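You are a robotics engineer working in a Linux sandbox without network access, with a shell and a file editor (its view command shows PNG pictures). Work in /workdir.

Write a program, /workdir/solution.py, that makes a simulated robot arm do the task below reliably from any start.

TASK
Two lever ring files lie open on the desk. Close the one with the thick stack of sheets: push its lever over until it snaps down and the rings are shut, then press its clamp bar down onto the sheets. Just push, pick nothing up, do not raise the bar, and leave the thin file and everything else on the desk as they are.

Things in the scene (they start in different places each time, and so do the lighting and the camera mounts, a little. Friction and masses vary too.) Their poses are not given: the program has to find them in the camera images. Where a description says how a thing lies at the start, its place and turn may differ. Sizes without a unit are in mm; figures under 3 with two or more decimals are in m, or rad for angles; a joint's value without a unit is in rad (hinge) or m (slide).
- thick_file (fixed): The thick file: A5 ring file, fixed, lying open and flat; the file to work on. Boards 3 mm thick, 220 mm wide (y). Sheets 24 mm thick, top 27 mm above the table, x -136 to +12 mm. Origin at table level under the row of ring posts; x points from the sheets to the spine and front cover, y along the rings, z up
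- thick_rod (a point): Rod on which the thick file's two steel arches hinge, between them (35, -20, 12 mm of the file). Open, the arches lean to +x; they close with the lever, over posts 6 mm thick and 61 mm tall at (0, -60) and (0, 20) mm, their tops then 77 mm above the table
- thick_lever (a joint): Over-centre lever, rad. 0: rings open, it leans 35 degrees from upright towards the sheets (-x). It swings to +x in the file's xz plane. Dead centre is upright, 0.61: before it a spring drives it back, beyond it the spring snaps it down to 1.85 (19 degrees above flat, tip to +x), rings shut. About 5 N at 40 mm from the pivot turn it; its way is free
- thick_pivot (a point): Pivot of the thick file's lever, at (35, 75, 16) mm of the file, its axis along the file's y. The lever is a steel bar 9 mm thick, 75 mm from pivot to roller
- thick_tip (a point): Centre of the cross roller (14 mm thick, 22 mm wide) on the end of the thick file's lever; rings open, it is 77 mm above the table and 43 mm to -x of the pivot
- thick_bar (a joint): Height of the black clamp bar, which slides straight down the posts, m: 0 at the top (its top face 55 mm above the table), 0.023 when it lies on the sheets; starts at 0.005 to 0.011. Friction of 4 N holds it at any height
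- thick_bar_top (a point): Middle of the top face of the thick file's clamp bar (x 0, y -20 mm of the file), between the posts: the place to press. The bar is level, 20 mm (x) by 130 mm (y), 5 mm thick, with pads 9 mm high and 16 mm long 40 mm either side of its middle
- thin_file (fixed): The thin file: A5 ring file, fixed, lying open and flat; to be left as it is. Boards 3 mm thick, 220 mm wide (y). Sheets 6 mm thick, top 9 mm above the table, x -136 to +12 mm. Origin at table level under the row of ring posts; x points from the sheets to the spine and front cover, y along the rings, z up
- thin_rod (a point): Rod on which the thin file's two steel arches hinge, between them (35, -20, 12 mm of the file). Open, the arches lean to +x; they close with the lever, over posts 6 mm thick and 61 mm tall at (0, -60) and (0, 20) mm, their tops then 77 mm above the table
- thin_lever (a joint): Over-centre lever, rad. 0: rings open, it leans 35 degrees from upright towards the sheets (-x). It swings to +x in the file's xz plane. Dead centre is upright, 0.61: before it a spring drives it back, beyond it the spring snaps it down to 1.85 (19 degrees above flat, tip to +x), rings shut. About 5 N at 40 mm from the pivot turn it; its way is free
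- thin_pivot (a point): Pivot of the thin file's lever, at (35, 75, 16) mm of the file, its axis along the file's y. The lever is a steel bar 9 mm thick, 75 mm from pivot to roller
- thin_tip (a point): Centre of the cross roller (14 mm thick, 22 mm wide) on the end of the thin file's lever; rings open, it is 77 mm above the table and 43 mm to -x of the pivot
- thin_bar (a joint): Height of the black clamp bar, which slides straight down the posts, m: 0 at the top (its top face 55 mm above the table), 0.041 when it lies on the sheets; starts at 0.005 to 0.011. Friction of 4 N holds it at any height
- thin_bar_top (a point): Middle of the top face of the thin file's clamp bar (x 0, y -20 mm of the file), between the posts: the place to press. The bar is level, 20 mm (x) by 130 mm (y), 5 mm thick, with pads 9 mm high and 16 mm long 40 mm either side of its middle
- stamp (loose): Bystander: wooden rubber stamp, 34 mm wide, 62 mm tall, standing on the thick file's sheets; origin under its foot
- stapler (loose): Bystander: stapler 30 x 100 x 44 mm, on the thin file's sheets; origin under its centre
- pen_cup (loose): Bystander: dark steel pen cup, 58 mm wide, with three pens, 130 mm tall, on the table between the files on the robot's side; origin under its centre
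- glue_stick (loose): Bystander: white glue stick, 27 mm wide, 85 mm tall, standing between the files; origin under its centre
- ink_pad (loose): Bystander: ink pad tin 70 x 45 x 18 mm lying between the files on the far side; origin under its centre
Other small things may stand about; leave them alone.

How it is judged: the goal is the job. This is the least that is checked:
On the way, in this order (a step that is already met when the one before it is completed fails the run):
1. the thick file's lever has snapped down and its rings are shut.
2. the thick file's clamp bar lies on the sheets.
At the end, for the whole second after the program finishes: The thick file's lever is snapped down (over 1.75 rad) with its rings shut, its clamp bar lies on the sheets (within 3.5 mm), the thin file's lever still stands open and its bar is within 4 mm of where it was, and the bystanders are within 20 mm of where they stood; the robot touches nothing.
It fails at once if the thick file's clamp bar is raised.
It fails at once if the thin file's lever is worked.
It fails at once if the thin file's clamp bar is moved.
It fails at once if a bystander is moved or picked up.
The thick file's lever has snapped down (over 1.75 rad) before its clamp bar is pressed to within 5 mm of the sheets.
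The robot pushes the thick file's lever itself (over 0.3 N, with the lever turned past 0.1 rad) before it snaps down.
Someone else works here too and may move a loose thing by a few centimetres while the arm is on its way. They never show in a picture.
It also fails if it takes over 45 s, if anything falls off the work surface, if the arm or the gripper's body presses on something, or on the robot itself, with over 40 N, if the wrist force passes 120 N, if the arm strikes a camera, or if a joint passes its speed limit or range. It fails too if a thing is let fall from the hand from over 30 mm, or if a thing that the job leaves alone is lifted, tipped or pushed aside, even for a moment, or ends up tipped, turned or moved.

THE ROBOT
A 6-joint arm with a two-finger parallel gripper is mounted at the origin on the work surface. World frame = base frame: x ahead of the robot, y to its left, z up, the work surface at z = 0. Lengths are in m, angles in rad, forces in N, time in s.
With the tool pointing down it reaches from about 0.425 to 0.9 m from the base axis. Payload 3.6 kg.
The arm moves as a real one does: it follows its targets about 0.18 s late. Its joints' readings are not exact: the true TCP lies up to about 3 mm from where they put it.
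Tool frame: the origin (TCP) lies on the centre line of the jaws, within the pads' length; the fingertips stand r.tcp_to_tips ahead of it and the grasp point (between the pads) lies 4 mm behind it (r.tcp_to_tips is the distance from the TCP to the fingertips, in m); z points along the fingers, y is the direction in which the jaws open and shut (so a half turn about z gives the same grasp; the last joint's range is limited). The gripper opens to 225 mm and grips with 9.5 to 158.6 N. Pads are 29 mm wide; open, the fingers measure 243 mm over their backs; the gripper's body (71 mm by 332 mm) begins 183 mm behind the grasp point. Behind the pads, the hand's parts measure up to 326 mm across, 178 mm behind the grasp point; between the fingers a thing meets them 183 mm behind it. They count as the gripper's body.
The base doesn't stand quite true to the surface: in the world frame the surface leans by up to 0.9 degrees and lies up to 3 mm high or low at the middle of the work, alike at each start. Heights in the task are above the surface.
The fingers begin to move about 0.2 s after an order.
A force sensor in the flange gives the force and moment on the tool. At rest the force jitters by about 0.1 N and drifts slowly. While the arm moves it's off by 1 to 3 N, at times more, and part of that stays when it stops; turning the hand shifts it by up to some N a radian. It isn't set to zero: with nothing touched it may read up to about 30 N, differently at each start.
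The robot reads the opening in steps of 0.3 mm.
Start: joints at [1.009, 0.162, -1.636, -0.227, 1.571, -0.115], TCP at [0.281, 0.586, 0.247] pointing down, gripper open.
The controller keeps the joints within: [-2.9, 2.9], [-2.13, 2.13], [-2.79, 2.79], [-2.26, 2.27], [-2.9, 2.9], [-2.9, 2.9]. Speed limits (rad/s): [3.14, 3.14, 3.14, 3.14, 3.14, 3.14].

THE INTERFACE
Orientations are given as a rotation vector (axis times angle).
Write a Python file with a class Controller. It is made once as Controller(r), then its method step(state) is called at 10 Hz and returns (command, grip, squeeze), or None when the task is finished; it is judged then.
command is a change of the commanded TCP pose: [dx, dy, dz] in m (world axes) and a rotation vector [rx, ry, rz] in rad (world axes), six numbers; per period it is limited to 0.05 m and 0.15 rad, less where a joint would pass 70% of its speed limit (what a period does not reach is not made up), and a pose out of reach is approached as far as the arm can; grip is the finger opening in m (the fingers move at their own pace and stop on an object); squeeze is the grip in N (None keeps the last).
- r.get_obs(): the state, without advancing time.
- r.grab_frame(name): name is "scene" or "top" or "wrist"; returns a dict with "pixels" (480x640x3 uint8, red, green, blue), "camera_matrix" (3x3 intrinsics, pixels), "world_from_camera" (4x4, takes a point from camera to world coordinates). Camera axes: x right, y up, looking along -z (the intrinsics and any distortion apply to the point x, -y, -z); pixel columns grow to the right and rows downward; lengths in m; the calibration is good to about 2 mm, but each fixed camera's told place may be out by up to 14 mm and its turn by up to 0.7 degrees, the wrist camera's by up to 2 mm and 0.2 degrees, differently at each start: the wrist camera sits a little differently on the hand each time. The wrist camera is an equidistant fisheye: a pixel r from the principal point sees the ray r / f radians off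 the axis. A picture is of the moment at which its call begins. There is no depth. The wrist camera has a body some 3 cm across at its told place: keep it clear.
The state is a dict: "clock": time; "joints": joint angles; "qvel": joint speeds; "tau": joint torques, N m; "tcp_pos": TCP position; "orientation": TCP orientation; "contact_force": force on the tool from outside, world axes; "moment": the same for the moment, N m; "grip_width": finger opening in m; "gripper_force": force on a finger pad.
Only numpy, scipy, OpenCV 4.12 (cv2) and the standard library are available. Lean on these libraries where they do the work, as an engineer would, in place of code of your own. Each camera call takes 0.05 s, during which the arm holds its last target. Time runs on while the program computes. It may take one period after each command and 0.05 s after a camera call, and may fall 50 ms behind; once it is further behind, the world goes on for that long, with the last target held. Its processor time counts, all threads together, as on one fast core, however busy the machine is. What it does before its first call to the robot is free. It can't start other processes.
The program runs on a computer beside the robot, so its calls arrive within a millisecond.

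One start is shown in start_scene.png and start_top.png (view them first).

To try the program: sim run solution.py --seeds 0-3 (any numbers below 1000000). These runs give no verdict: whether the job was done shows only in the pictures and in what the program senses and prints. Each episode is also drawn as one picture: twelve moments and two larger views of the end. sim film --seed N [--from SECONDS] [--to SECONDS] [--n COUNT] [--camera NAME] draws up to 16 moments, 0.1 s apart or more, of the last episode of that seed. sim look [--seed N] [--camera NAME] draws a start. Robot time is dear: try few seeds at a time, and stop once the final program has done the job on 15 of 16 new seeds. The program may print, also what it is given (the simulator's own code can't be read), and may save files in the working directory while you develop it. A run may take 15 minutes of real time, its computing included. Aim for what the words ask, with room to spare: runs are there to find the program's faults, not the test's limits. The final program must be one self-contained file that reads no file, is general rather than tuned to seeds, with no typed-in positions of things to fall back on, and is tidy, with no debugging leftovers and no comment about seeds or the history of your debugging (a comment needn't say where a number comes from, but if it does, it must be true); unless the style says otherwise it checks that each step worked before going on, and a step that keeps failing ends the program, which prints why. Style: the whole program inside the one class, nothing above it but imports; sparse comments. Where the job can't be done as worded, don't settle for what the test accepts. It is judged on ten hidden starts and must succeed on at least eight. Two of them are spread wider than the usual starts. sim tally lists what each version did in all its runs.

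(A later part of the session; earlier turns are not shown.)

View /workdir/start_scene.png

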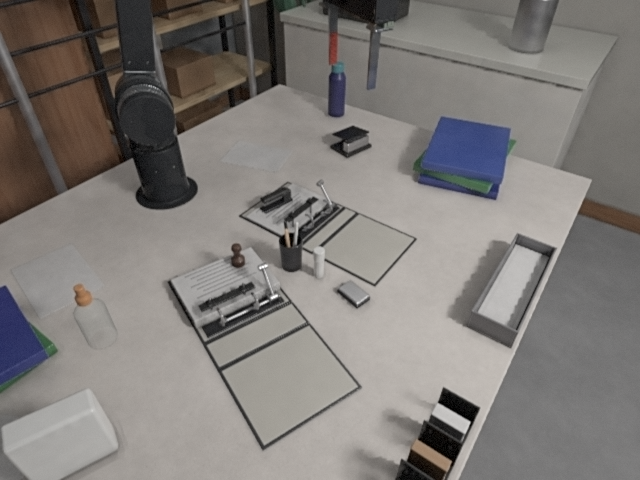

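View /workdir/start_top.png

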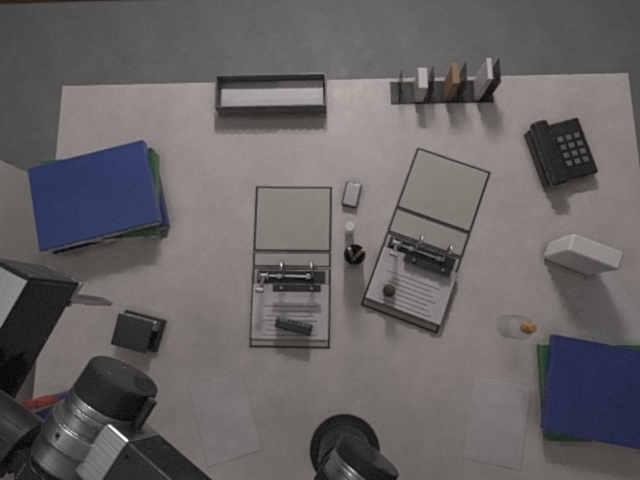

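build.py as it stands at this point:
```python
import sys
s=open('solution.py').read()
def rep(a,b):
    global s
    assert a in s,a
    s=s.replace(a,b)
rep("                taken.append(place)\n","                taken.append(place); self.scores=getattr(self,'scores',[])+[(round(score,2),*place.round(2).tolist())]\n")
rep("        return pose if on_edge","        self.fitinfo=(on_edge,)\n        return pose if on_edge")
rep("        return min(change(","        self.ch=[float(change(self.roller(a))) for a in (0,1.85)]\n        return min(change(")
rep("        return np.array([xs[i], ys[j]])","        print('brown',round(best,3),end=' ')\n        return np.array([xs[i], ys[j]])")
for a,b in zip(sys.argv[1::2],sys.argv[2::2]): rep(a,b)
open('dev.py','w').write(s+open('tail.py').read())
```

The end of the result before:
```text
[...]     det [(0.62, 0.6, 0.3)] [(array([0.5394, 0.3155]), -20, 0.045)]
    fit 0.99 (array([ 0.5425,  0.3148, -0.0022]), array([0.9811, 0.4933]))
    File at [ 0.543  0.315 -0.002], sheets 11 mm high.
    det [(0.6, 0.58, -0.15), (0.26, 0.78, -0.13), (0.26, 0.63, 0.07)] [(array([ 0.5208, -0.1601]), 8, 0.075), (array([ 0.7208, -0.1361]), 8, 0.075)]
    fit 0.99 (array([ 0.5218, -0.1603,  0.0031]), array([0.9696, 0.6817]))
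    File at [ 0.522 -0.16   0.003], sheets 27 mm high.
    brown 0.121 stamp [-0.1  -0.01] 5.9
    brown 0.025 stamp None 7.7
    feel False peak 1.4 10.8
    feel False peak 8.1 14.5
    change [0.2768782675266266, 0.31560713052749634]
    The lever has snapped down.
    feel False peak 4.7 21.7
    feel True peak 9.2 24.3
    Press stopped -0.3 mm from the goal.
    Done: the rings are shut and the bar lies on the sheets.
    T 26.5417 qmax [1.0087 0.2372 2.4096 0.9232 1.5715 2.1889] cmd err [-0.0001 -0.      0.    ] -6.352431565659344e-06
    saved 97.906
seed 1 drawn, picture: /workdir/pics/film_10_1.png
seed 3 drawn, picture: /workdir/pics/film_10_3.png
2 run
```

```bash
cd /workdir; cat solution.py; awk 'length>110' solution.py
```

```text
import cv2
import numpy as np
from scipy.optimize import least_squares
from scipy.spatial.transform import Rotation


class Controller:
    """Closes the thick ring file with the tips of the shut fingers.

    A file's pose is a 4x4 world-from-file matrix. Lengths are in m.
    """

    class Failure(Exception):
        pass

    # The files, in their own frame: black boards, each with a pale lining inside a rim.
    BOARD_TOP, HALF_WIDTH, RIM = 0.003, 0.110, 0.005
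    BACK_EDGE, HINGE, COVER = -0.160, 0.060, 0.190
    SPINES = (0.075, 0.045)
    SHEETS_X, SHEETS_HALF_WIDTH = (-0.136, 0.012), 0.105
    THICK_TOP, THIN_TOP = 0.027, 0.009
    PIVOT = np.array([0.035, 0.075, 0.016])
    LEVER, LEVER_LEAN, LEVER_SHUT, ROLLER = 0.075, 0.61, 1.85, 0.007
    BAR_Y, BAR_HIGHEST, BAR_DOWN = -0.020, 0.055, 0.032
    STAMP_RADIUS, STAMP_HEIGHT = 0.017, 0.062

    # The shut fingers, half sizes along the file's x and y.
    FINGERS = np.array([0.010, 0.0145])

    DT = 0.1
    SURVEY = np.array([0.060, 0.085, 0.210])
    HOVER_Z, ENTRY_Z = 0.105, 0.046
    PRESS_FORCE, BLOCKED_FORCE = 12.0, 15.0
    WRIST_RANGE = 2.6
    TRIES = 3

    def __init__(self, r):
        cv2.setNumThreads(1)
        self.r = r
        self.state = None
        self.target = None
        self.heading = None
        self.side = 1
        self.plan = self.run()

    def step(self, state):
        self.state = state
        command = next(self.plan, None)
        return None if command is None else (command, 0.0, 30.0)

    # ---- the job

    def run(self):
        self.target, self.heading = self.tips(), self.measured_heading()
        try:
            pose = yield from self.find_thick_file()
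            yield from self.close_lever(pose)
            yield from self.press_bar(pose)
            print("Done: the rings are shut and the bar lies on the sheets.")
        except self.Failure as failure:
            print(f"Stopped: {failure}.")
        yield from self.rise(self.SURVEY[2])
        yield from self.settle()

    def find_thick_file(self):
        for _ in range(self.TRIES):
            files = self.detect_files(self.grab("top"), (0.65, 0.0), (0.55, 0.75),
                                      np.radians(np.arange(-180, 180, 3)))
            if files:
                break
        else:
            raise self.Failure("no ring file is seen on the desk")

        # The wider spine is visited first, but the measured stack height decides.
        for pose, _ in sorted(files, key=lambda file: -file[1]):
            yield from self.travel(pose)
            for _ in range(self.TRIES):
                frame = self.grab("wrist")
                near = self.detect_files(frame, pose[:2, 3], (0.42, 0.42),
                                         self.yaw(pose) + np.radians(np.arange(-6, 7, 1.5)))
                near = [f for f in near if np.linalg.norm(f[0][:2, 3] - pose[:2, 3]) < 0.06]
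                fitted = self.fit_pose(frame, *near[0]) if near else None
                if fitted is not None:
                    pose = fitted
                    break
                yield from self.settle()
            else:
                continue
            height = self.stack_height(frame, pose)
            print(f"File at {pose[:3, 3].round(3)}, sheets {height * 1000:.0f} mm high.")
            if height > (self.THICK_TOP + self.THIN_TOP) / 2:
                return pose
        raise self.Failure("no file with a thick stack of sheets was confirmed")

    def close_lever(self, pose):
        before = frame = yield from self.survey(pose)
        stamp = None
        for attempt in range(self.TRIES):
            stamp = self.find_stamp(frame, pose, stamp)
            yield from self.move(self.to_world(pose, (*self.entry_point(stamp), self.HOVER_Z)))
            yield from self.settle()
            stamp = self.find_stamp(self.grab("wrist"), pose, stamp)
            x, y = self.entry_point(stamp)
            yield from self.move(self.to_world(pose, (x, y, self.HOVER_Z)))
            yield from self.settle()

            if (yield from self.feel([self.to_world(pose, (x, y, self.ENTRY_Z))], 0.025, 6.0)):
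                print("Met something on the way down behind the lever.")
            else:
                path = self.push_path(x, y, self.PIVOT[0] + 0.006 * (attempt + 1))
                if (yield from self.feel(self.to_world(pose, path), 0.025, self.BLOCKED_FORCE)):
                    print("The push on the lever was blocked.")

            yield from self.rise(self.HOVER_Z)
            frame = yield from self.survey(pose)
            if self.lever_is_down(before, frame, pose):
                print("The lever has snapped down.")
                return
        raise self.Failure("the lever did not snap down")

    def press_bar(self, pose):
        def over_bar(z):
            return self.to_world(pose, (0.0, self.BAR_Y, z))

        yield from self.move(over_bar(self.HOVER_Z))
        for attempt in range(self.TRIES):
            force = self.PRESS_FORCE + 4.0 * attempt
            yield from self.move(over_bar(self.BAR_HIGHEST + 0.005), speed=0.08)
            yield from self.settle()
            zero = self.state["contact_force"]
            pressed = ((yield from self.feel([over_bar(self.BAR_DOWN + 0.006)], 0.009, force, zero))
                       or (yield from self.feel([over_bar(self.BAR_DOWN - 0.008)], 0.003, force, zero)))
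            gap = self.to_file(pose, self.tips())[2] - self.BAR_DOWN
            print(f"Press {'stopped' if pressed else 'met nothing'} {gap * 1000:+.1f} mm from the goal.")
            if pressed and abs(gap) < 0.005:
                return
        raise self.Failure("the bar did not come to rest on the sheets")

    def survey(self, pose):
        yield from self.move(self.survey_point(pose), self.heading_for(pose))
        yield from self.settle()
        return self.grab("wrist")

    def push_path(self, x, y, end):
        """Rises at least as steeply as the roller does: in a level push, friction locks the lever."""
        xs = np.linspace(x, end, 30)
        roller_x = np.maximum(xs + self.FINGERS[0] + self.ROLLER - 0.012, self.roller(0.0)[0])
        lean = np.arcsin(np.maximum(self.PIVOT[0] - roller_x, 0.0) / self.LEVER)
        zs = self.ENTRY_Z + np.cumsum(np.tan(lean)) * (xs[1] - xs[0])
        return np.c_[xs, np.full_like(xs, y), zs]

    def entry_point(self, stamp):
        """Where the fingers go down behind the roller, giving way to the stamp if it is near."""
        back = self.roller(0.0)[0] - self.ROLLER - self.FINGERS[0]
        for gap in (0.009, 0.007, 0.005):
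            for shift in (0.0, 0.005, -0.005, 0.010, -0.010, 0.015):
                point = np.array([back - gap, self.PIVOT[1] + shift])
                if stamp is None:
                    return point
                apart = np.maximum(np.abs(stamp - point) - self.FINGERS, 0.0)
                if np.linalg.norm(apart) - self.STAMP_RADIUS > gap - 0.002:
                    return point
        raise self.Failure("the stamp leaves no room behind the lever")

    def roller(self, angle):
        lean = angle - self.LEVER_LEAN
        return self.PIVOT + self.LEVER * np.array([np.sin(lean), 0.0, np.cos(lean)])

    # ---- motion: the tool always points down, and positions are those of the fingertips

    def tips(self):
        return self.state["tcp_pos"] - (0.0, 0.0, self.r.tcp_to_tips)

    def measured_heading(self):
        return self.yaw(Rotation.from_rotvec(self.state["orientation"]).as_matrix())

    def heading_for(self, pose):
        """Jaws along the file's x; the camera is towards the file's -y on side 1, +y on side -1."""
        return self.heading + self.wrap(self.yaw(pose) - self.side * np.pi / 2 - self.heading)

    def survey_point(self, pose):
        return self.to_world(pose, self.SURVEY * (1, self.side, 1))

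    def command(self, target, heading):
        change = np.r_[target - self.target, 0.0, 0.0, heading - self.heading]
        self.target, self.heading = np.array(target), heading
        return change

    def ramp(self, seconds):
        u = np.linspace(0.0, 1.0, int(1.5 * seconds / self.DT) + 3)[1:]
        return u * u * (3 - 2 * u)

    def move(self, goal, heading=None, speed=0.25):
        start, start_heading = self.target, self.heading
        turn = 0.0 if heading is None else heading - start_heading
        for u in self.ramp(max(np.linalg.norm(goal - start) / speed, abs(turn))):
            yield self.command(start + u * (goal - start), start_heading + u * turn)

    def rise(self, z):
        yield from self.move(np.r_[self.target[:2], max(z, self.target[2])], speed=0.15)

    def travel(self, pose):
        """Swing round the base to the place from which the wrist camera sees the whole file."""
        def polar(point):
            return np.array([np.hypot(*point[:2]), np.arctan2(point[1], point[0]), point[2]])

        start, start_heading = polar(self.target), self.heading
        for self.side in (1, -1):
            change = polar(self.survey_point(pose)) - start
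            unturned = self.state["joints"][5] + change[1]
            wrist = self.wrap(unturned - (self.heading_for(pose) - start_heading))
            if abs(wrist) < self.WRIST_RANGE:
                break
        turn = unturned - wrist
        for u in self.ramp(max(abs(change[1]) / 0.8, abs(change[0]) / 0.3, abs(turn) / 1.3)):
            radius, angle, z = start + u * change
            yield self.command(np.array([radius * np.cos(angle), radius * np.sin(angle), z]),
                               start_heading + u * turn)
        yield from self.settle()

    def settle(self):
        for _ in range(12):
            yield np.zeros(6)
            error = np.linalg.norm(self.tips() - self.target)
            if error < 0.0015 and np.abs(self.state["qvel"]).max() < 0.01:
                return
        if error > 0.005:
            # The controller cut the move short, so further changes count from where the arm is.
            self.target, self.heading = self.tips(), self.measured_heading()

    def feel(self, path, speed, limit, zero=None):
        """Follow the path slowly. Stops and returns True if the force changes by the limit."""
        zero = self.state["contact_force"] if zero is None else zero
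        path = np.vstack([self.target, path])
        lengths = np.r_[0.0, np.cumsum(np.linalg.norm(np.diff(path, axis=0), axis=1))]
        stride = speed * self.DT
        for distance in np.arange(stride, lengths[-1] + 4 * stride, stride):
            point = np.array([np.interp(distance, lengths, axis) for axis in path.T])
            yield self.command(point, self.heading)
            if np.linalg.norm(self.state["contact_force"] - zero) > limit:
                yield self.command(self.tips(), self.heading)
                return True
        return False

    # ---- vision

    def grab(self, name):
        frame = dict(self.r.grab_frame(name), fisheye=name == "wrist")
        grey = cv2.cvtColor(frame["pixels"], cv2.COLOR_RGB2GRAY)
        frame["grey"] = cv2.GaussianBlur(grey.astype(np.float32), (0, 0), 0.6)
        return frame

    @staticmethod
    def project(frame, points):
        camera, k = frame["world_from_camera"], frame["camera_matrix"]
        p = (points - camera[:3, 3]) @ camera[:3, :3] * (1, -1, -1)
        radius = np.hypot(p[..., 0], p[..., 1]) + 1e-12
        scale = np.arctan2(radius, p[..., 2]) / radius if frame["fisheye"] else 1 / p[..., 2]
        return p[..., :2] * scale[..., None] * (k[0, 0], k[1, 1]) + k[:2, 2]

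    def sample(self, frame, points, layer="grey"):
        """Image values at a 2D array of world points."""
        pixels = self.project(frame, points).astype(np.float32)
        return cv2.remap(frame[layer], pixels, None, cv2.INTER_LINEAR, borderMode=cv2.BORDER_REPLICATE)

    @staticmethod
    def grid(xs, ys, z):
        x, y = np.meshgrid(xs, ys)
        return np.dstack([x, y, np.full_like(x, z)])

    def detect_files(self, frame, centre, reach, yaws, cell=0.004):
        """Up to two (pose, spine width), best first, from matching the boards' dark outlines."""
        xs, ys = (np.arange(c - d, c + d, cell / 2) for c, d in zip(centre, reach))
        plan = np.log(self.sample(frame, self.grid(xs, ys, self.BOARD_TOP)) + 10)
        lines = cv2.morphologyEx(plan, cv2.MORPH_BLACKHAT, np.ones((11, 11), np.uint8))
        lines = cv2.GaussianBlur(np.clip(lines / 0.35, 0, 1), (0, 0), 1.5)[::2, ::2]

        found = []
        for spine in self.SPINES:
            template = self.outline_template(spine, cell)
            middle = template.shape[0] // 2
            for yaw in yaws:
                turn = cv2.getRotationMatrix2D((middle, middle), -np.degrees(yaw), 1)
                score = cv2.filter2D(lines, -1, cv2.warpAffine(template, turn, template.shape),
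                                     borderType=cv2.BORDER_CONSTANT)
                for _ in range(2):
                    _, best, _, (i, j) = cv2.minMaxLoc(score)
                    found.append((best, np.array([xs[2 * i], ys[2 * j]]), yaw, spine))
                    cv2.circle(score, (i, j), int(0.2 / cell), 0, -1)

        files, taken = [], []
        for score, place, yaw, spine in sorted(found, key=lambda f: -f[0]):
            if score > 0.25 and all(np.linalg.norm(place - other) > 0.2 for other in taken):
                pose = self.transform((*place, 0, 0, 0, yaw)) @ self.transform((-self.HINGE, 0, 0, 0, 0, 0))
                files.append((pose, spine))
                taken.append(place)
        return files[:2]

    def outline_template(self, spine, cell):
        """Centred on the first hinge: positive on the rims, negative on the bare linings."""
        n = int(0.3 / cell)
        span = np.arange(-n, n + 1) * cell
        x, y = np.meshgrid(span + self.HINGE, np.abs(span))
        fold, side = self.HINGE + spine, self.HALF_WIDTH - self.RIM / 2
        back, front = self.BACK_EDGE + self.RIM / 2, fold + self.COVER - self.RIM / 2
        across = np.min([np.abs(x - at) for at in (back, self.HINGE, fold, front)], axis=0)
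        rims = np.maximum(np.clip(1 - across / cell, 0, 1) * (y < side),
                          np.clip(1 - np.abs(y - side) / cell, 0, 1) * (x > back) * (x < front))
        bare = (x > self.HINGE) & (x < front) & (across > 0.012) & (y < side - 0.012)
        return (rims / rims.sum() - bare / bare.sum()).astype(np.float32)

    def lining_edges(self, spine):
        """Points on the linings' edges, and the directions from the rim into the lining."""
        fold, side = self.HINGE + spine, self.HALF_WIDTH - self.RIM
        edges = [(self.BACK_EDGE + self.RIM, y, 1, 0) for y in np.arange(-0.095, 0.1, 0.01)]
        for low, high in ((self.HINGE, fold - 0.001), (fold, fold + self.COVER)):
            for y in np.arange(-0.095, 0.1, 0.01):
                edges += [(low + self.RIM, y, 1, 0), (high - self.RIM, y, -1, 0)]
            for x in np.arange(low + 0.012, high - 0.012, 0.006):
                edges += [(x, -side, 0, 1), (x, side, 0, -1)]
        edges = np.array(edges)
        zeros = np.zeros(len(edges))
        return np.c_[edges[:, :2], zeros + self.BOARD_TOP], np.c_[edges[:, 2:], zeros]

    def fit_pose(self, frame, pose, spine):
        """The file's pose fitted to the linings' edges, or None if they do not fit."""
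        edges, directions = self.lining_edges(spine)
        eye = frame["world_from_camera"][:3, 3]
        for reach in (0.008, 0.004, 0.003):
            # A wide search at the back edge would catch the sheets' edge instead.
            use = (edges[:, 0] > 0) | (reach < 0.005)
            points, normals = edges[use], directions[use]
            offsets = np.arange(-reach, reach, 0.00025)
            probes = self.to_world(pose, points[:, None] + offsets[:, None] * normals[:, None])
            slope = np.gradient(self.sample(frame, probes), axis=1)
            weights = np.clip(slope - 0.7 * slope.max(axis=1, keepdims=True), 0, None) + 1e-9
            peak = slope.argmax(axis=1)
            weights *= np.abs(offsets - offsets[peak, None]) < 0.002
            seen = (probes * weights[..., None]).sum(axis=1) / weights.sum(axis=1)[:, None]

            def errors(change):
                trial = pose @ self.transform(change)
                origin, through = self.to_file(trial, eye), self.to_file(trial, seen)
                rays = through - origin
                hits = origin + rays * (self.BOARD_TOP - origin[2]) / rays[:, 2:]
                return np.r_[((hits - points) * normals).sum(axis=1), 0.03 * trial[:2, 2]]

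            fit = least_squares(errors, np.zeros(6), loss="soft_l1" if reach > 0.005 else "cauchy",
                                f_scale=0.0005)
            pose = pose @ self.transform(fit.x)
        on_edge = np.mean(np.abs(fit.fun) < 0.001)
        return pose if on_edge > 0.75 and abs(pose[2, 3]) < 0.015 else None

    def stack_height(self, frame, pose):
        """The height at which the sheets' known outline best matches the edges in the picture."""
        (x0, x1), y1 = self.SHEETS_X, self.SHEETS_HALF_WIDTH
        along = np.linspace(0.05, 0.95, 30)[:, None]

        def outline(inset, z):
            a, b, c = x0 + inset, x1 - inset, y1 - inset
            corners = np.array([(a, -c, z), (b, -c, z), (b, c, z), (a, c, z)])
            return corners[:, None] + along * (np.roll(corners, 1, axis=0) - corners)[:, None]

        def contrast(z):
            inside, outside = (self.sample(frame, self.to_world(pose, outline(inset, z)))
                               for inset in (0.001, -0.001))
            return np.median(np.log(inside + 10) - np.log(outside + 10), axis=1).sum()

        return max(np.arange(0.005, 0.036, 0.001), key=contrast)

    def find_stamp(self, frame, pose, last=None, cell=0.001):
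        """The file's (x, y) of the brownest broad spot on the sheets, or else the last one."""
        xs, ys = np.arange(-0.145, -0.015, cell), np.arange(-0.110, 0.110, cell)
        points = self.grid(xs, ys, self.THICK_TOP + self.STAMP_HEIGHT / 2)
        plan = cv2.blur(self.sample(frame, self.to_world(pose, points), "pixels"), (5, 5)) + 1.0
        plan = np.log(plan / np.median(plan, axis=(0, 1)))
        brown = np.clip(plan[..., 0] - plan[..., 2], 0.0, 0.15) * (plan[..., 1] < -0.1)
        brown = cv2.morphologyEx(brown, cv2.MORPH_OPEN, np.ones((13, 13), np.uint8))
        brown = cv2.GaussianBlur(brown, (0, 0), 0.6 * self.STAMP_RADIUS / cell, borderType=cv2.BORDER_CONSTANT)
        _, best, _, (i, j) = cv2.minMaxLoc(brown)
        return np.array([xs[i], ys[j]]) if best > 0.03 else last

    def lever_is_down(self, before, after, pose):
        """Whether the roller has left its open place and appeared where the shut lever puts it."""
        def change(centre):
            span = np.linspace(-1, 1, 21)
            patch = self.to_world(pose, centre + self.grid(0.009 * span, 0.013 * span, 0.0))
            ratio = np.log(self.sample(after, patch) + 10) - np.log(self.sample(before, patch) + 10)
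            return ratio.std()

        return min(change(self.roller(0.0)), change(self.roller(self.LEVER_SHUT))) > 0.05

    # ---- geometry

    @staticmethod
    def transform(vector):
        pose = np.eye(4)
        pose[:3, 3], pose[:3, :3] = vector[:3], Rotation.from_rotvec(vector[3:]).as_matrix()
        return pose

    @staticmethod
    def to_world(pose, points):
        return np.asarray(points) @ pose[:3, :3].T + pose[:3, 3]

    @staticmethod
    def to_file(pose, points):
        return (points - pose[:3, 3]) @ pose[:3, :3]

    @staticmethod
    def yaw(pose):
        return np.arctan2(pose[1, 0], pose[0, 0])

    @staticmethod
    def wrap(angle):
        return (angle + np.pi) % (2 * np.pi) - np.pi
        brown = cv2.GaussianBlur(brown, (0, 0), 0.6 * self.STAMP_RADIUS / cell, borderType=cv2.BORDER_CONSTANT)
```

```bash
cd /workdir; python3 - <<'E'
s=open('solution.py').read()
s=s.replace('''        brown = cv2.GaussianBlur(brown, (0, 0), 0.6 * self.STAMP_RADIUS / cell, borderType=cv2.BORDER_CONSTANT)
''','''        brown = cv2.GaussianBlur(brown, (0, 0), 0.6 * self.STAMP_RADIUS / cell,
                                 borderType=cv2.BORDER_CONSTANT)
''').replace("if best > 0.03 else","if best > 0.045 else")
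s=s.replace('''        for self.side in (1, -1):
''','''        for side in (1, -1):
            self.side = side
''')
open('solution.py','w').write(s)
E
python3 build.py "        _, best, _, (i, j) = cv2.minMaxLoc(brown)" "        _, best, _, (i, j) = cv2.minMaxLoc(brown); print('near finger',brown[150:,85:].max().round(3),end=' ')"
python3 - <<'E'
import pickle,glob,numpy as np
from dev import _Base
class R:
    tcp_to_tips=.008
    def grab_frame(s,n): return s.f
r=R(); c=_Base(r)
for fn in glob.glob('d/run_*'):
    D=pickle.load(open(fn,'rb')); print(fn)
    for n,f,t in D['frames']:
        if n=='wrist' and 5<t<10: r.f=f; print(c.find_stamp(c.grab('wrist'),D['pose']))
E
sim run solution.py --seeds 101-104
```

```text
d/run_97.906.pkl
near finger 0.0 brown 0.121 [-0.1   -0.011]
near finger 0.0 brown 0.121 [-0.1  -0.01]
near finger 0.0 brown 0.025 None
d/run_105.365.pkl
near finger 0.0 brown 0.092 [-0.1   -0.025]
near finger 0.0 brown 0.091 [-0.101 -0.026]
near finger 0.0 brown 0.0 None
d/run_s19.pkl
near finger 0.008 brown 0.119 [-0.095  0.059]
near finger 0.009 brown 0.119 [-0.095  0.059]
near finger 0.027 brown 0.111 [-0.097  0.059]
seed 101: ran (26.64 s, 1.09 s of it while the program computed)
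  peaks (forces smoothed over 0.04 s; joint_speed as a share of its limit): {'wrist_N': 20.07, 'joint_speed': 0.22}
  printed:
    File at [ 0.401 -0.27   0.005], sheets 28 mm high.
    The lever has snapped down.
    Press stopped -0.1 mm from the goal.
    Done: the rings are shut and the bar lies on the sheets.
seed 102: ran (25.59 s, 1.04 s of it while the program computed)
  peaks (forces smoothed over 0.04 s; joint_speed as a share of its limit): {'wrist_N': 24.81, 'joint_speed': 0.3}
  printed:
    File at [ 0.457  0.211 -0.003], sheets 29 mm high.
    The lever has snapped down.
    Press stopped +2.2 mm from the goal.
    Done: the rings are shut and the bar lies on the sheets.
seed 103: ran (26.69 s, 1.04 s of it while the program computed)
  peaks (forces smoothed over 0.04 s; joint_speed as a share of its limit): {'wrist_N': 21.43, 'joint_speed': 0.2}
  printed:
    File at [ 0.482 -0.298  0.003], sheets 27 mm high.
    The lever has snapped down.
    Press stopped +1.0 mm from the goal.
    Done: the rings are shut and the bar lies on the sheets.
seed 104: ran (26.71 s, 1.06 s of it while the program computed)
  peaks (forces smoothed over 0.04 s; joint_speed as a share of its limit): {'wrist_N': 17.11, 'joint_speed': 0.29}
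  printed:
    File at [ 0.569  0.22  -0.002], sheets 29 mm high.
    The lever has snapped down.
    Press stopped +0.7 mm from the goal.
    Done: the rings are shut and the bar lies on the sheets.
seed 101 drawn, picture: /workdir/pics/film_14_101.png
seed 102 drawn, picture: /workdir/pics/film_14_102.png
seed 103 drawn, picture: /workdir/pics/film_14_103.png
seed 104 drawn, picture: /workdir/pics/film_14_104.png
4 run
```

```bash
cd /workdir; sim run solution.py --seeds 105-110 | grep -v drawn; cat > mont.py <<'E'
import cv2,numpy as np,glob,sys
o=[]
for s in range(int(sys.argv[1]),int(sys.argv[2])+1):
    im=cv2.imread(glob.glob(f'pics/film_*_{s}.png')[-1])
    a=cv2.resize(im[45:225,0:300],None,fx=1.5,fy=1.5);b=cv2.resize(im[495:675,900:1200],None,fx=1.5,fy=1.5)
    w=cv2.resize(im[800:1000,90:450],(486,270))
    cv2.putText(w,str(s),(5,20),0,.7,(0,255,255),2)
    o.append(np.hstack([a,b,w]))
cv2.imwrite(sys.argv[3],np.vstack(o))
E
python3 mont.py 101 105 m.png; python3 mont.py 106 110 m2.png
```

View /workdir/m.png

View /workdir/m2.png

```text
seed 105: ran (26.91 s, 1.06 s of it while the program computed)
  peaks (forces smoothed over 0.04 s; joint_speed as a share of its limit): {'wrist_N': 22.38, 'joint_speed': 0.3}
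  printed:
    File at [ 0.578  0.259 -0.002], sheets 28 mm high.
    The lever has snapped down.
    Press stopped +0.2 mm from the goal.
    Done: the rings are shut and the bar lies on the sheets.
seed 106: ran (26.82 s, 1.07 s of it while the program computed)
  peaks (forces smoothed over 0.04 s; joint_speed as a share of its limit): {'wrist_N': 18.47, 'joint_speed': 0.21}
  printed:
    File at [ 0.562 -0.194  0.002], sheets 30 mm high.
    The lever has snapped down.
    Press stopped +0.6 mm from the goal.
    Done: the rings are shut and the bar lies on the sheets.
seed 107: ran (26.42 s, 1.07 s of it while the program computed)
  peaks (forces smoothed over 0.04 s; joint_speed as a share of its limit): {'wrist_N': 18.97, 'joint_speed': 0.3}
  printed:
    File at [ 0.485  0.216 -0.002], sheets 29 mm high.
    The lever has snapped down.
    Press stopped +1.2 mm from the goal.
    Done: the rings are shut and the bar lies on the sheets.
seed 108: ran (26.09 s, 1.14 s of it while the program computed)
  peaks (forces smoothed over 0.04 s; joint_speed as a share of its limit): {'wrist_N': 24.59, 'joint_speed': 0.27}
  printed:
    File at [ 0.539  0.124 -0.002], sheets 29 mm high.
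    The lever has snapped down.
    Press stopped +2.2 mm from the goal.
    Done: the rings are shut and the bar lies on the sheets.
seed 109: ran (26.71 s, 1.06 s of it while the program computed)
  peaks (forces smoothed over 0.04 s; joint_speed as a share of its limit): {'wrist_N': 22.18, 'joint_speed': 0.2}
  printed:
    File at [ 0.552 -0.27   0.003], sheets 28 mm high.
    The lever has snapped down.
    Press stopped +0.2 mm from the goal.
    Done: the rings are shut and the bar lies on the sheets.
seed 110: ran (26.92 s, 1.07 s of it while the program computed)
  peaks (forces smoothed over 0.04 s; joint_speed as a share of its limit): {'wrist_N': 24.42, 'joint_speed': 0.2}
  printed:
    File at [ 0.485 -0.206  0.004], sheets 29 mm high.
    The lever has snapped down.
    Press stopped -0.6 mm from the goal.
    Done: the rings are shut and the bar lies on the sheets.
6 run
```

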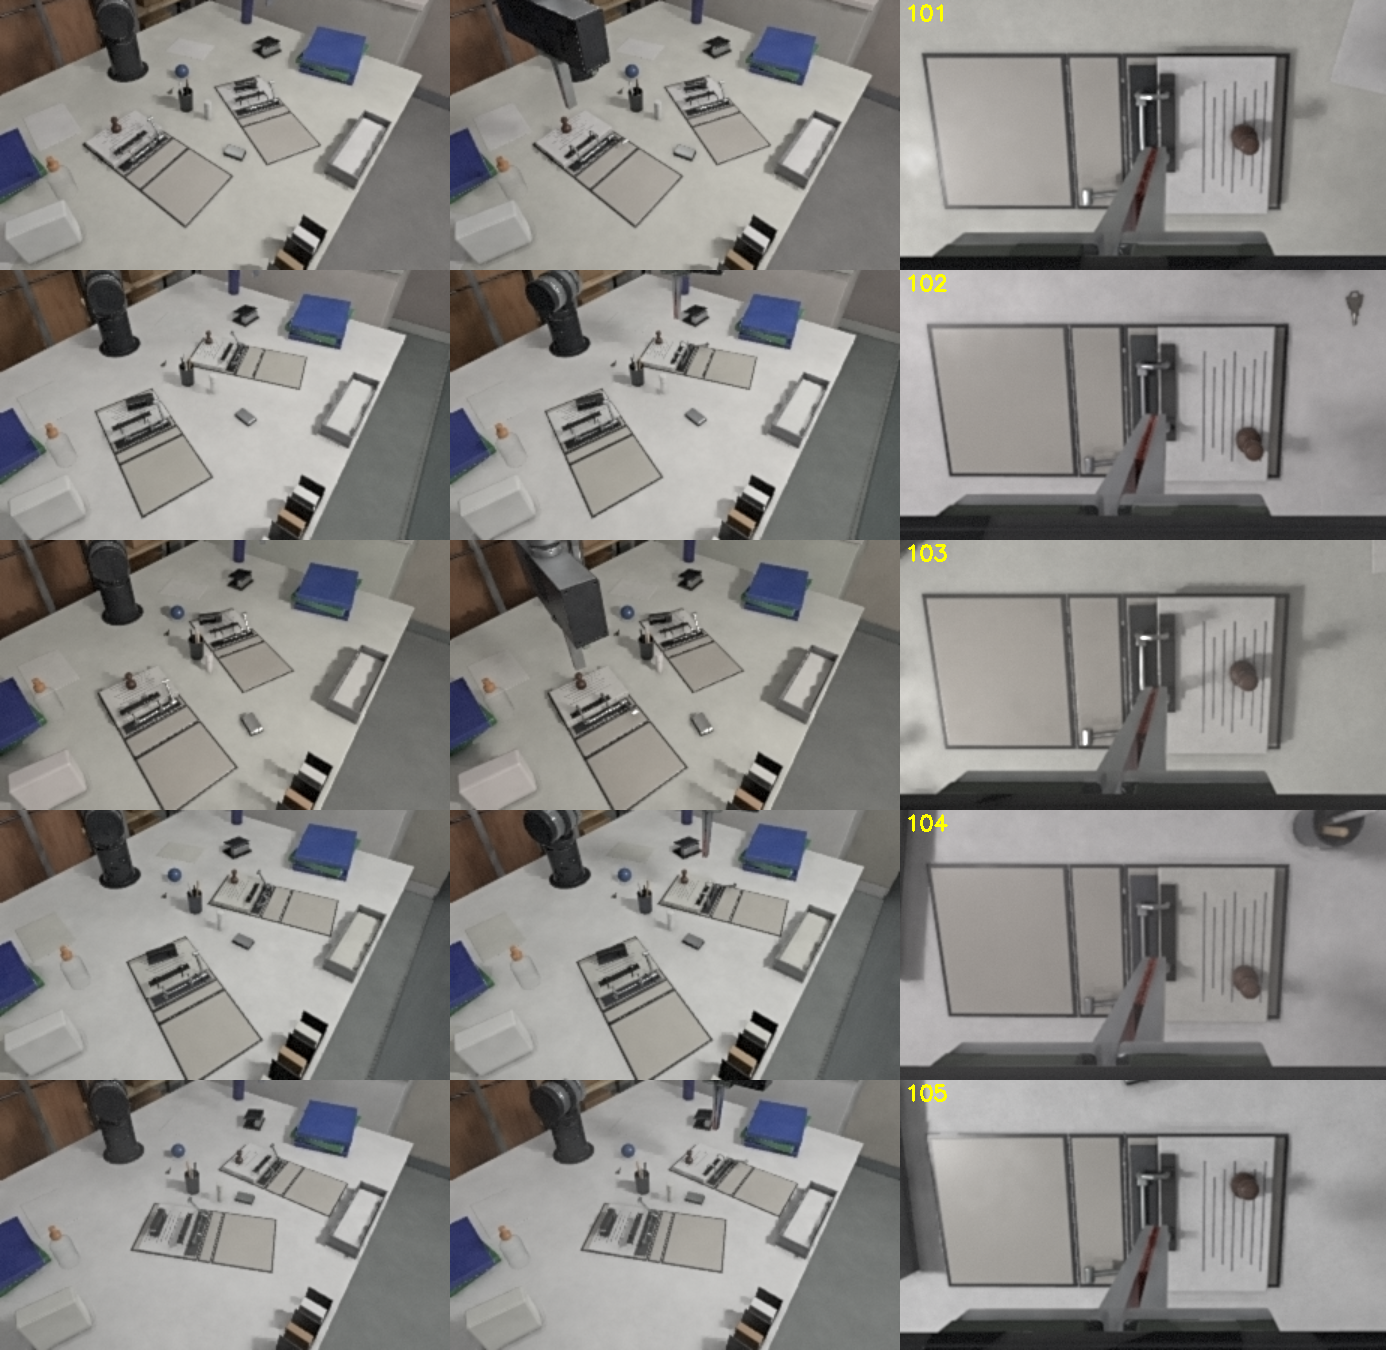

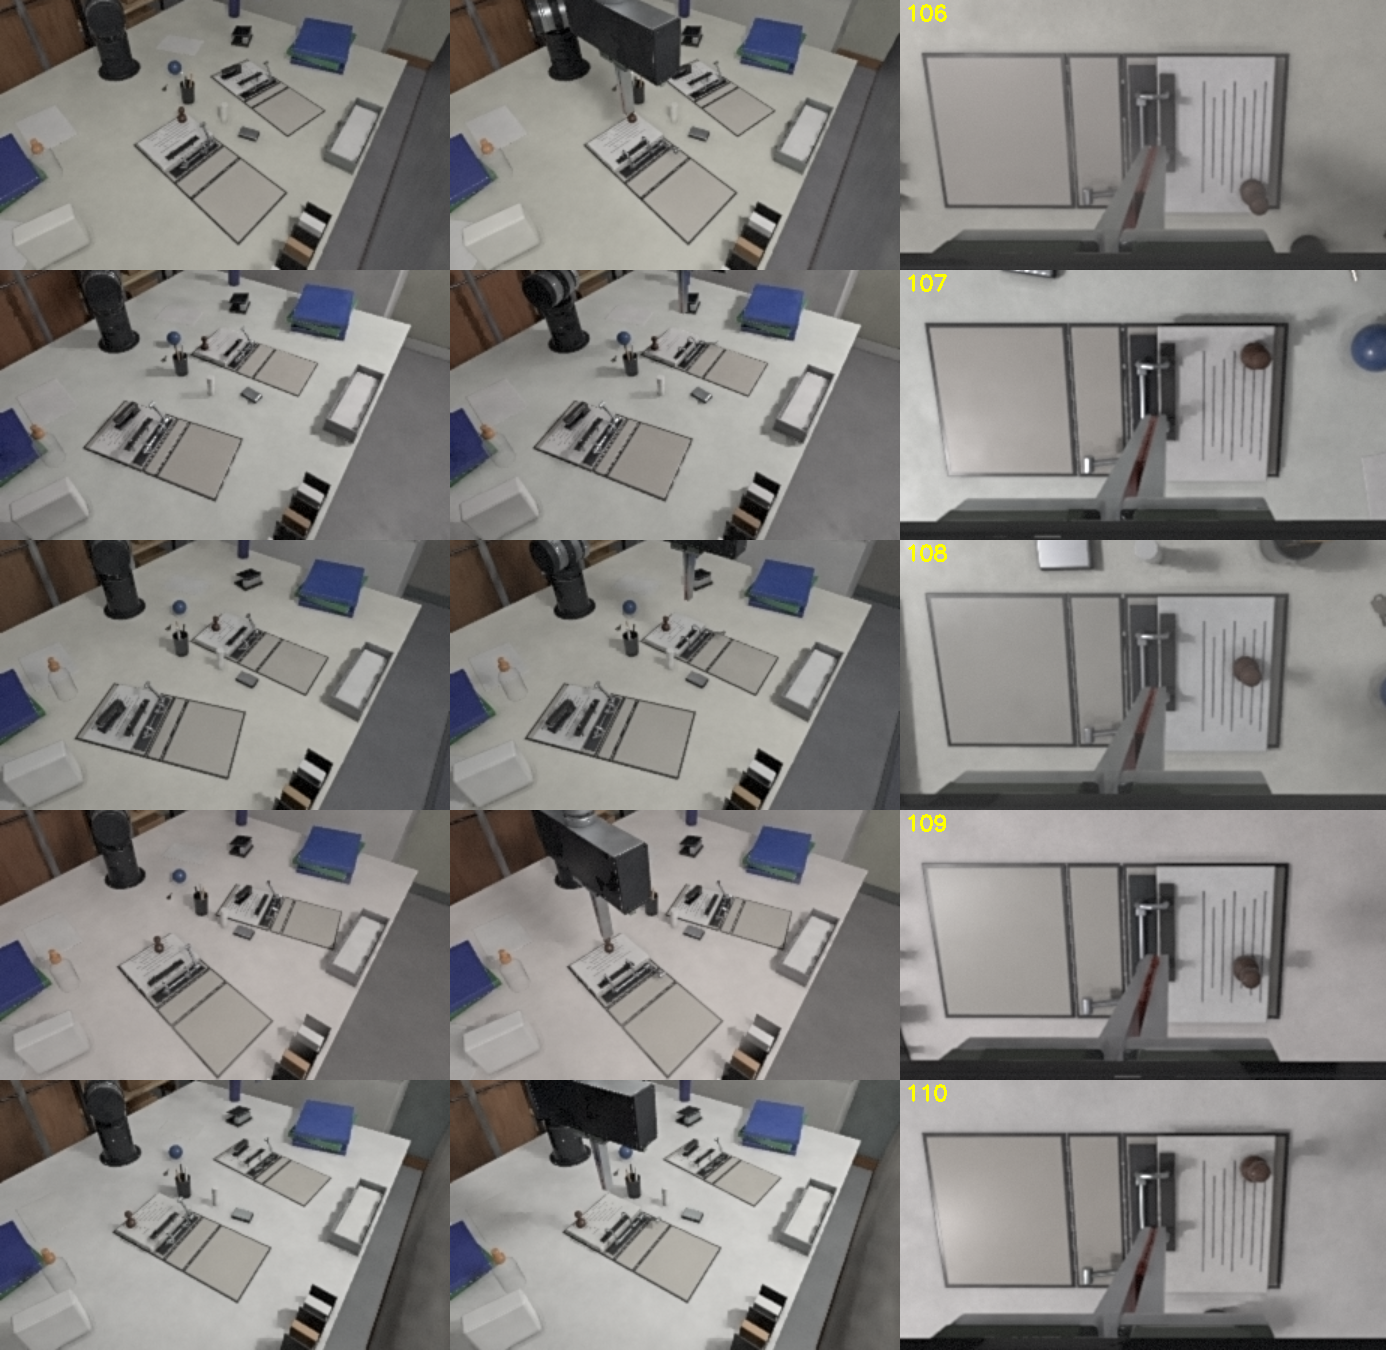

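```bash
cd /workdir; sim run solution.py --seeds 111-116 | grep -v drawn; python3 mont.py 111 116 m.png; sim tally
```

View /workdir/m.png

```text
seed 111: ran (26.8 s, 1.05 s of it while the program computed)
  peaks (forces smoothed over 0.04 s; joint_speed as a share of its limit): {'wrist_N': 23.16, 'joint_speed': 0.32}
  printed:
    File at [ 0.456  0.303 -0.002], sheets 27 mm high.
    The lever has snapped down.
    Press stopped +0.4 mm from the goal.
    Done: the rings are shut and the bar lies on the sheets.
seed 112: ran (26.68 s, 1.03 s of it while the program computed)
  peaks (forces smoothed over 0.04 s; joint_speed as a share of its limit): {'wrist_N': 18.9, 'joint_speed': 0.33}
  printed:
    File at [ 0.423  0.279 -0.001], sheets 27 mm high.
    The lever has snapped down.
    Press stopped +0.2 mm from the goal.
    Done: the rings are shut and the bar lies on the sheets.
seed 113: ran (26.75 s, 1.1 s of it while the program computed)
  peaks (forces smoothed over 0.04 s; joint_speed as a share of its limit): {'wrist_N': 30.15, 'joint_speed': 0.32}
  printed:
    File at [ 0.381  0.247 -0.   ], sheets 28 mm high.
    The lever has snapped down.
    Press stopped +0.1 mm from the goal.
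    Done: the rings are shut and the bar lies on the sheets.
seed 114: ran (26.32 s, 1.07 s of it while the program computed)
  peaks (forces smoothed over 0.04 s; joint_speed as a share of its limit): {'wrist_N': 22.85, 'joint_speed': 0.21}
  printed:
    File at [ 0.437 -0.207  0.002], sheets 28 mm high.
    The lever has snapped down.
    Press stopped +1.5 mm from the goal.
    Done: the rings are shut and the bar lies on the sheets.
seed 115: ran (25.47 s, 1.02 s of it while the program computed)
  peaks (forces smoothed over 0.04 s; joint_speed as a share of its limit): {'wrist_N': 19.69, 'joint_speed': 0.22}
  printed:
    File at [ 0.554 -0.205  0.   ], sheets 28 mm high.
    The lever has snapped down.
    Press stopped +2.5 mm from the goal.
    Done: the rings are shut and the bar lies on the sheets.
seed 116: ran (26.66 s, 1.01 s of it while the program computed)
  peaks (forces smoothed over 0.04 s; joint_speed as a share of its limit): {'wrist_N': 19.27, 'joint_speed': 0.31}
  printed:
    File at [ 0.547  0.275 -0.003], sheets 28 mm high.
    The lever has snapped down.
    Press stopped +1.0 mm from the goal.
    Done: the rings are shut and the bar lies on the sheets.
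6 run
version 1, probe.py: 1 runs, on seeds 0; peak wrist force 0 N, highest fall 0 mm, largest shift of a thing to be left alone 0 mm
version 2, probe.py: 1 runs, on seeds 0; peak wrist force 5 N, highest fall 0 mm, largest shift of a thing to be left alone 0 mm
version 3, dev.py: 1 runs, on seeds 0; peak wrist force 83 N, highest fall 0 mm, largest shift of a thing to be left alone 0 mm
version 4, dev.py: 1 runs, on seeds 0; peak wrist force 23 N, highest fall 0 mm, largest shift of a thing to be left alone 0 mm
version 5, dev.py: 4 runs, on seeds 1,4,18-19; peak wrist force 30 N, highest fall 0 mm, largest shift of a thing to be left alone 0 mm
version 6, dev.py: 2 runs, on seeds 1,3; peak wrist force 18 N, highest fall 0 mm, largest shift of a thing to be left alone 0 mm
version 7, solution.py as it stands: 16 runs, on seeds 101-116; peak wrist force 30 N, highest fall 0 mm, largest shift of a thing to be left alone 0 mm
```

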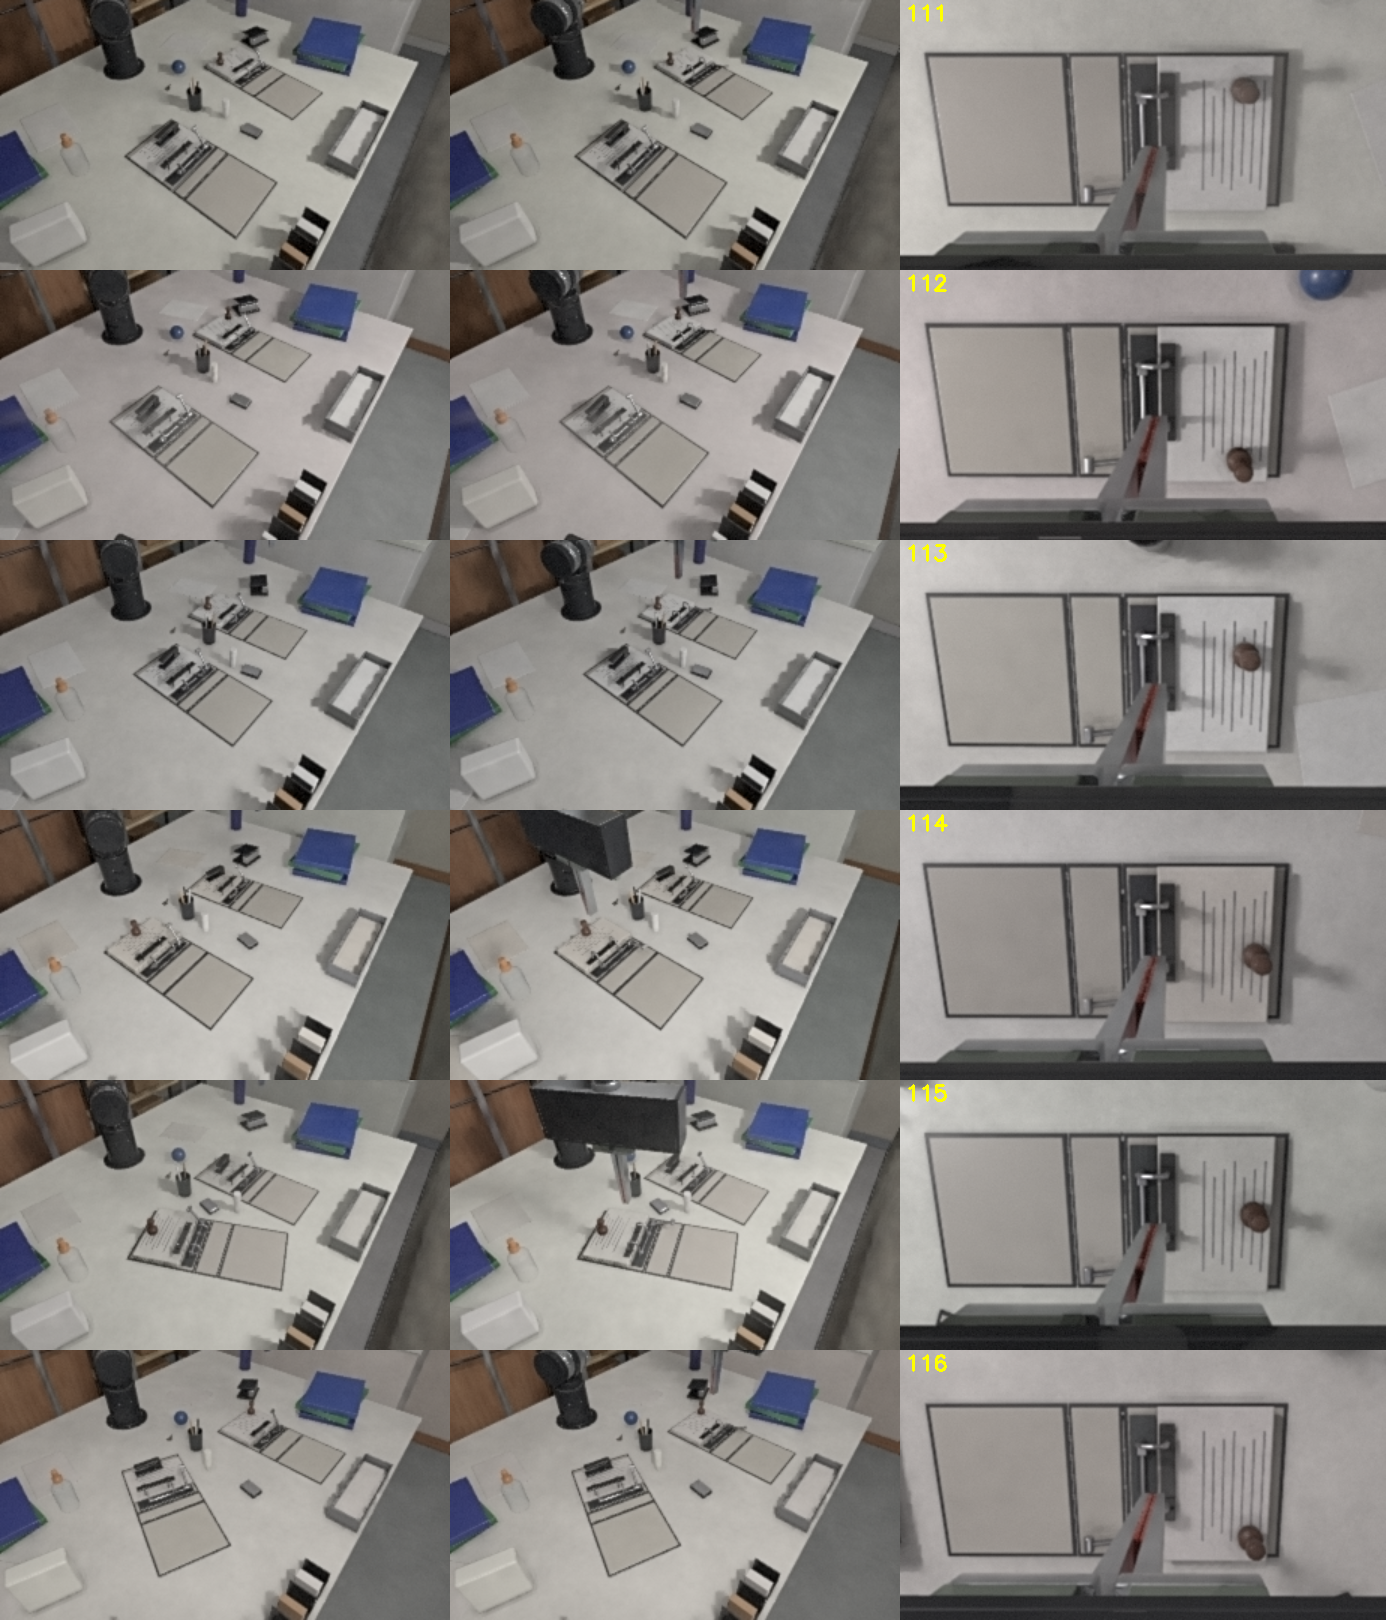

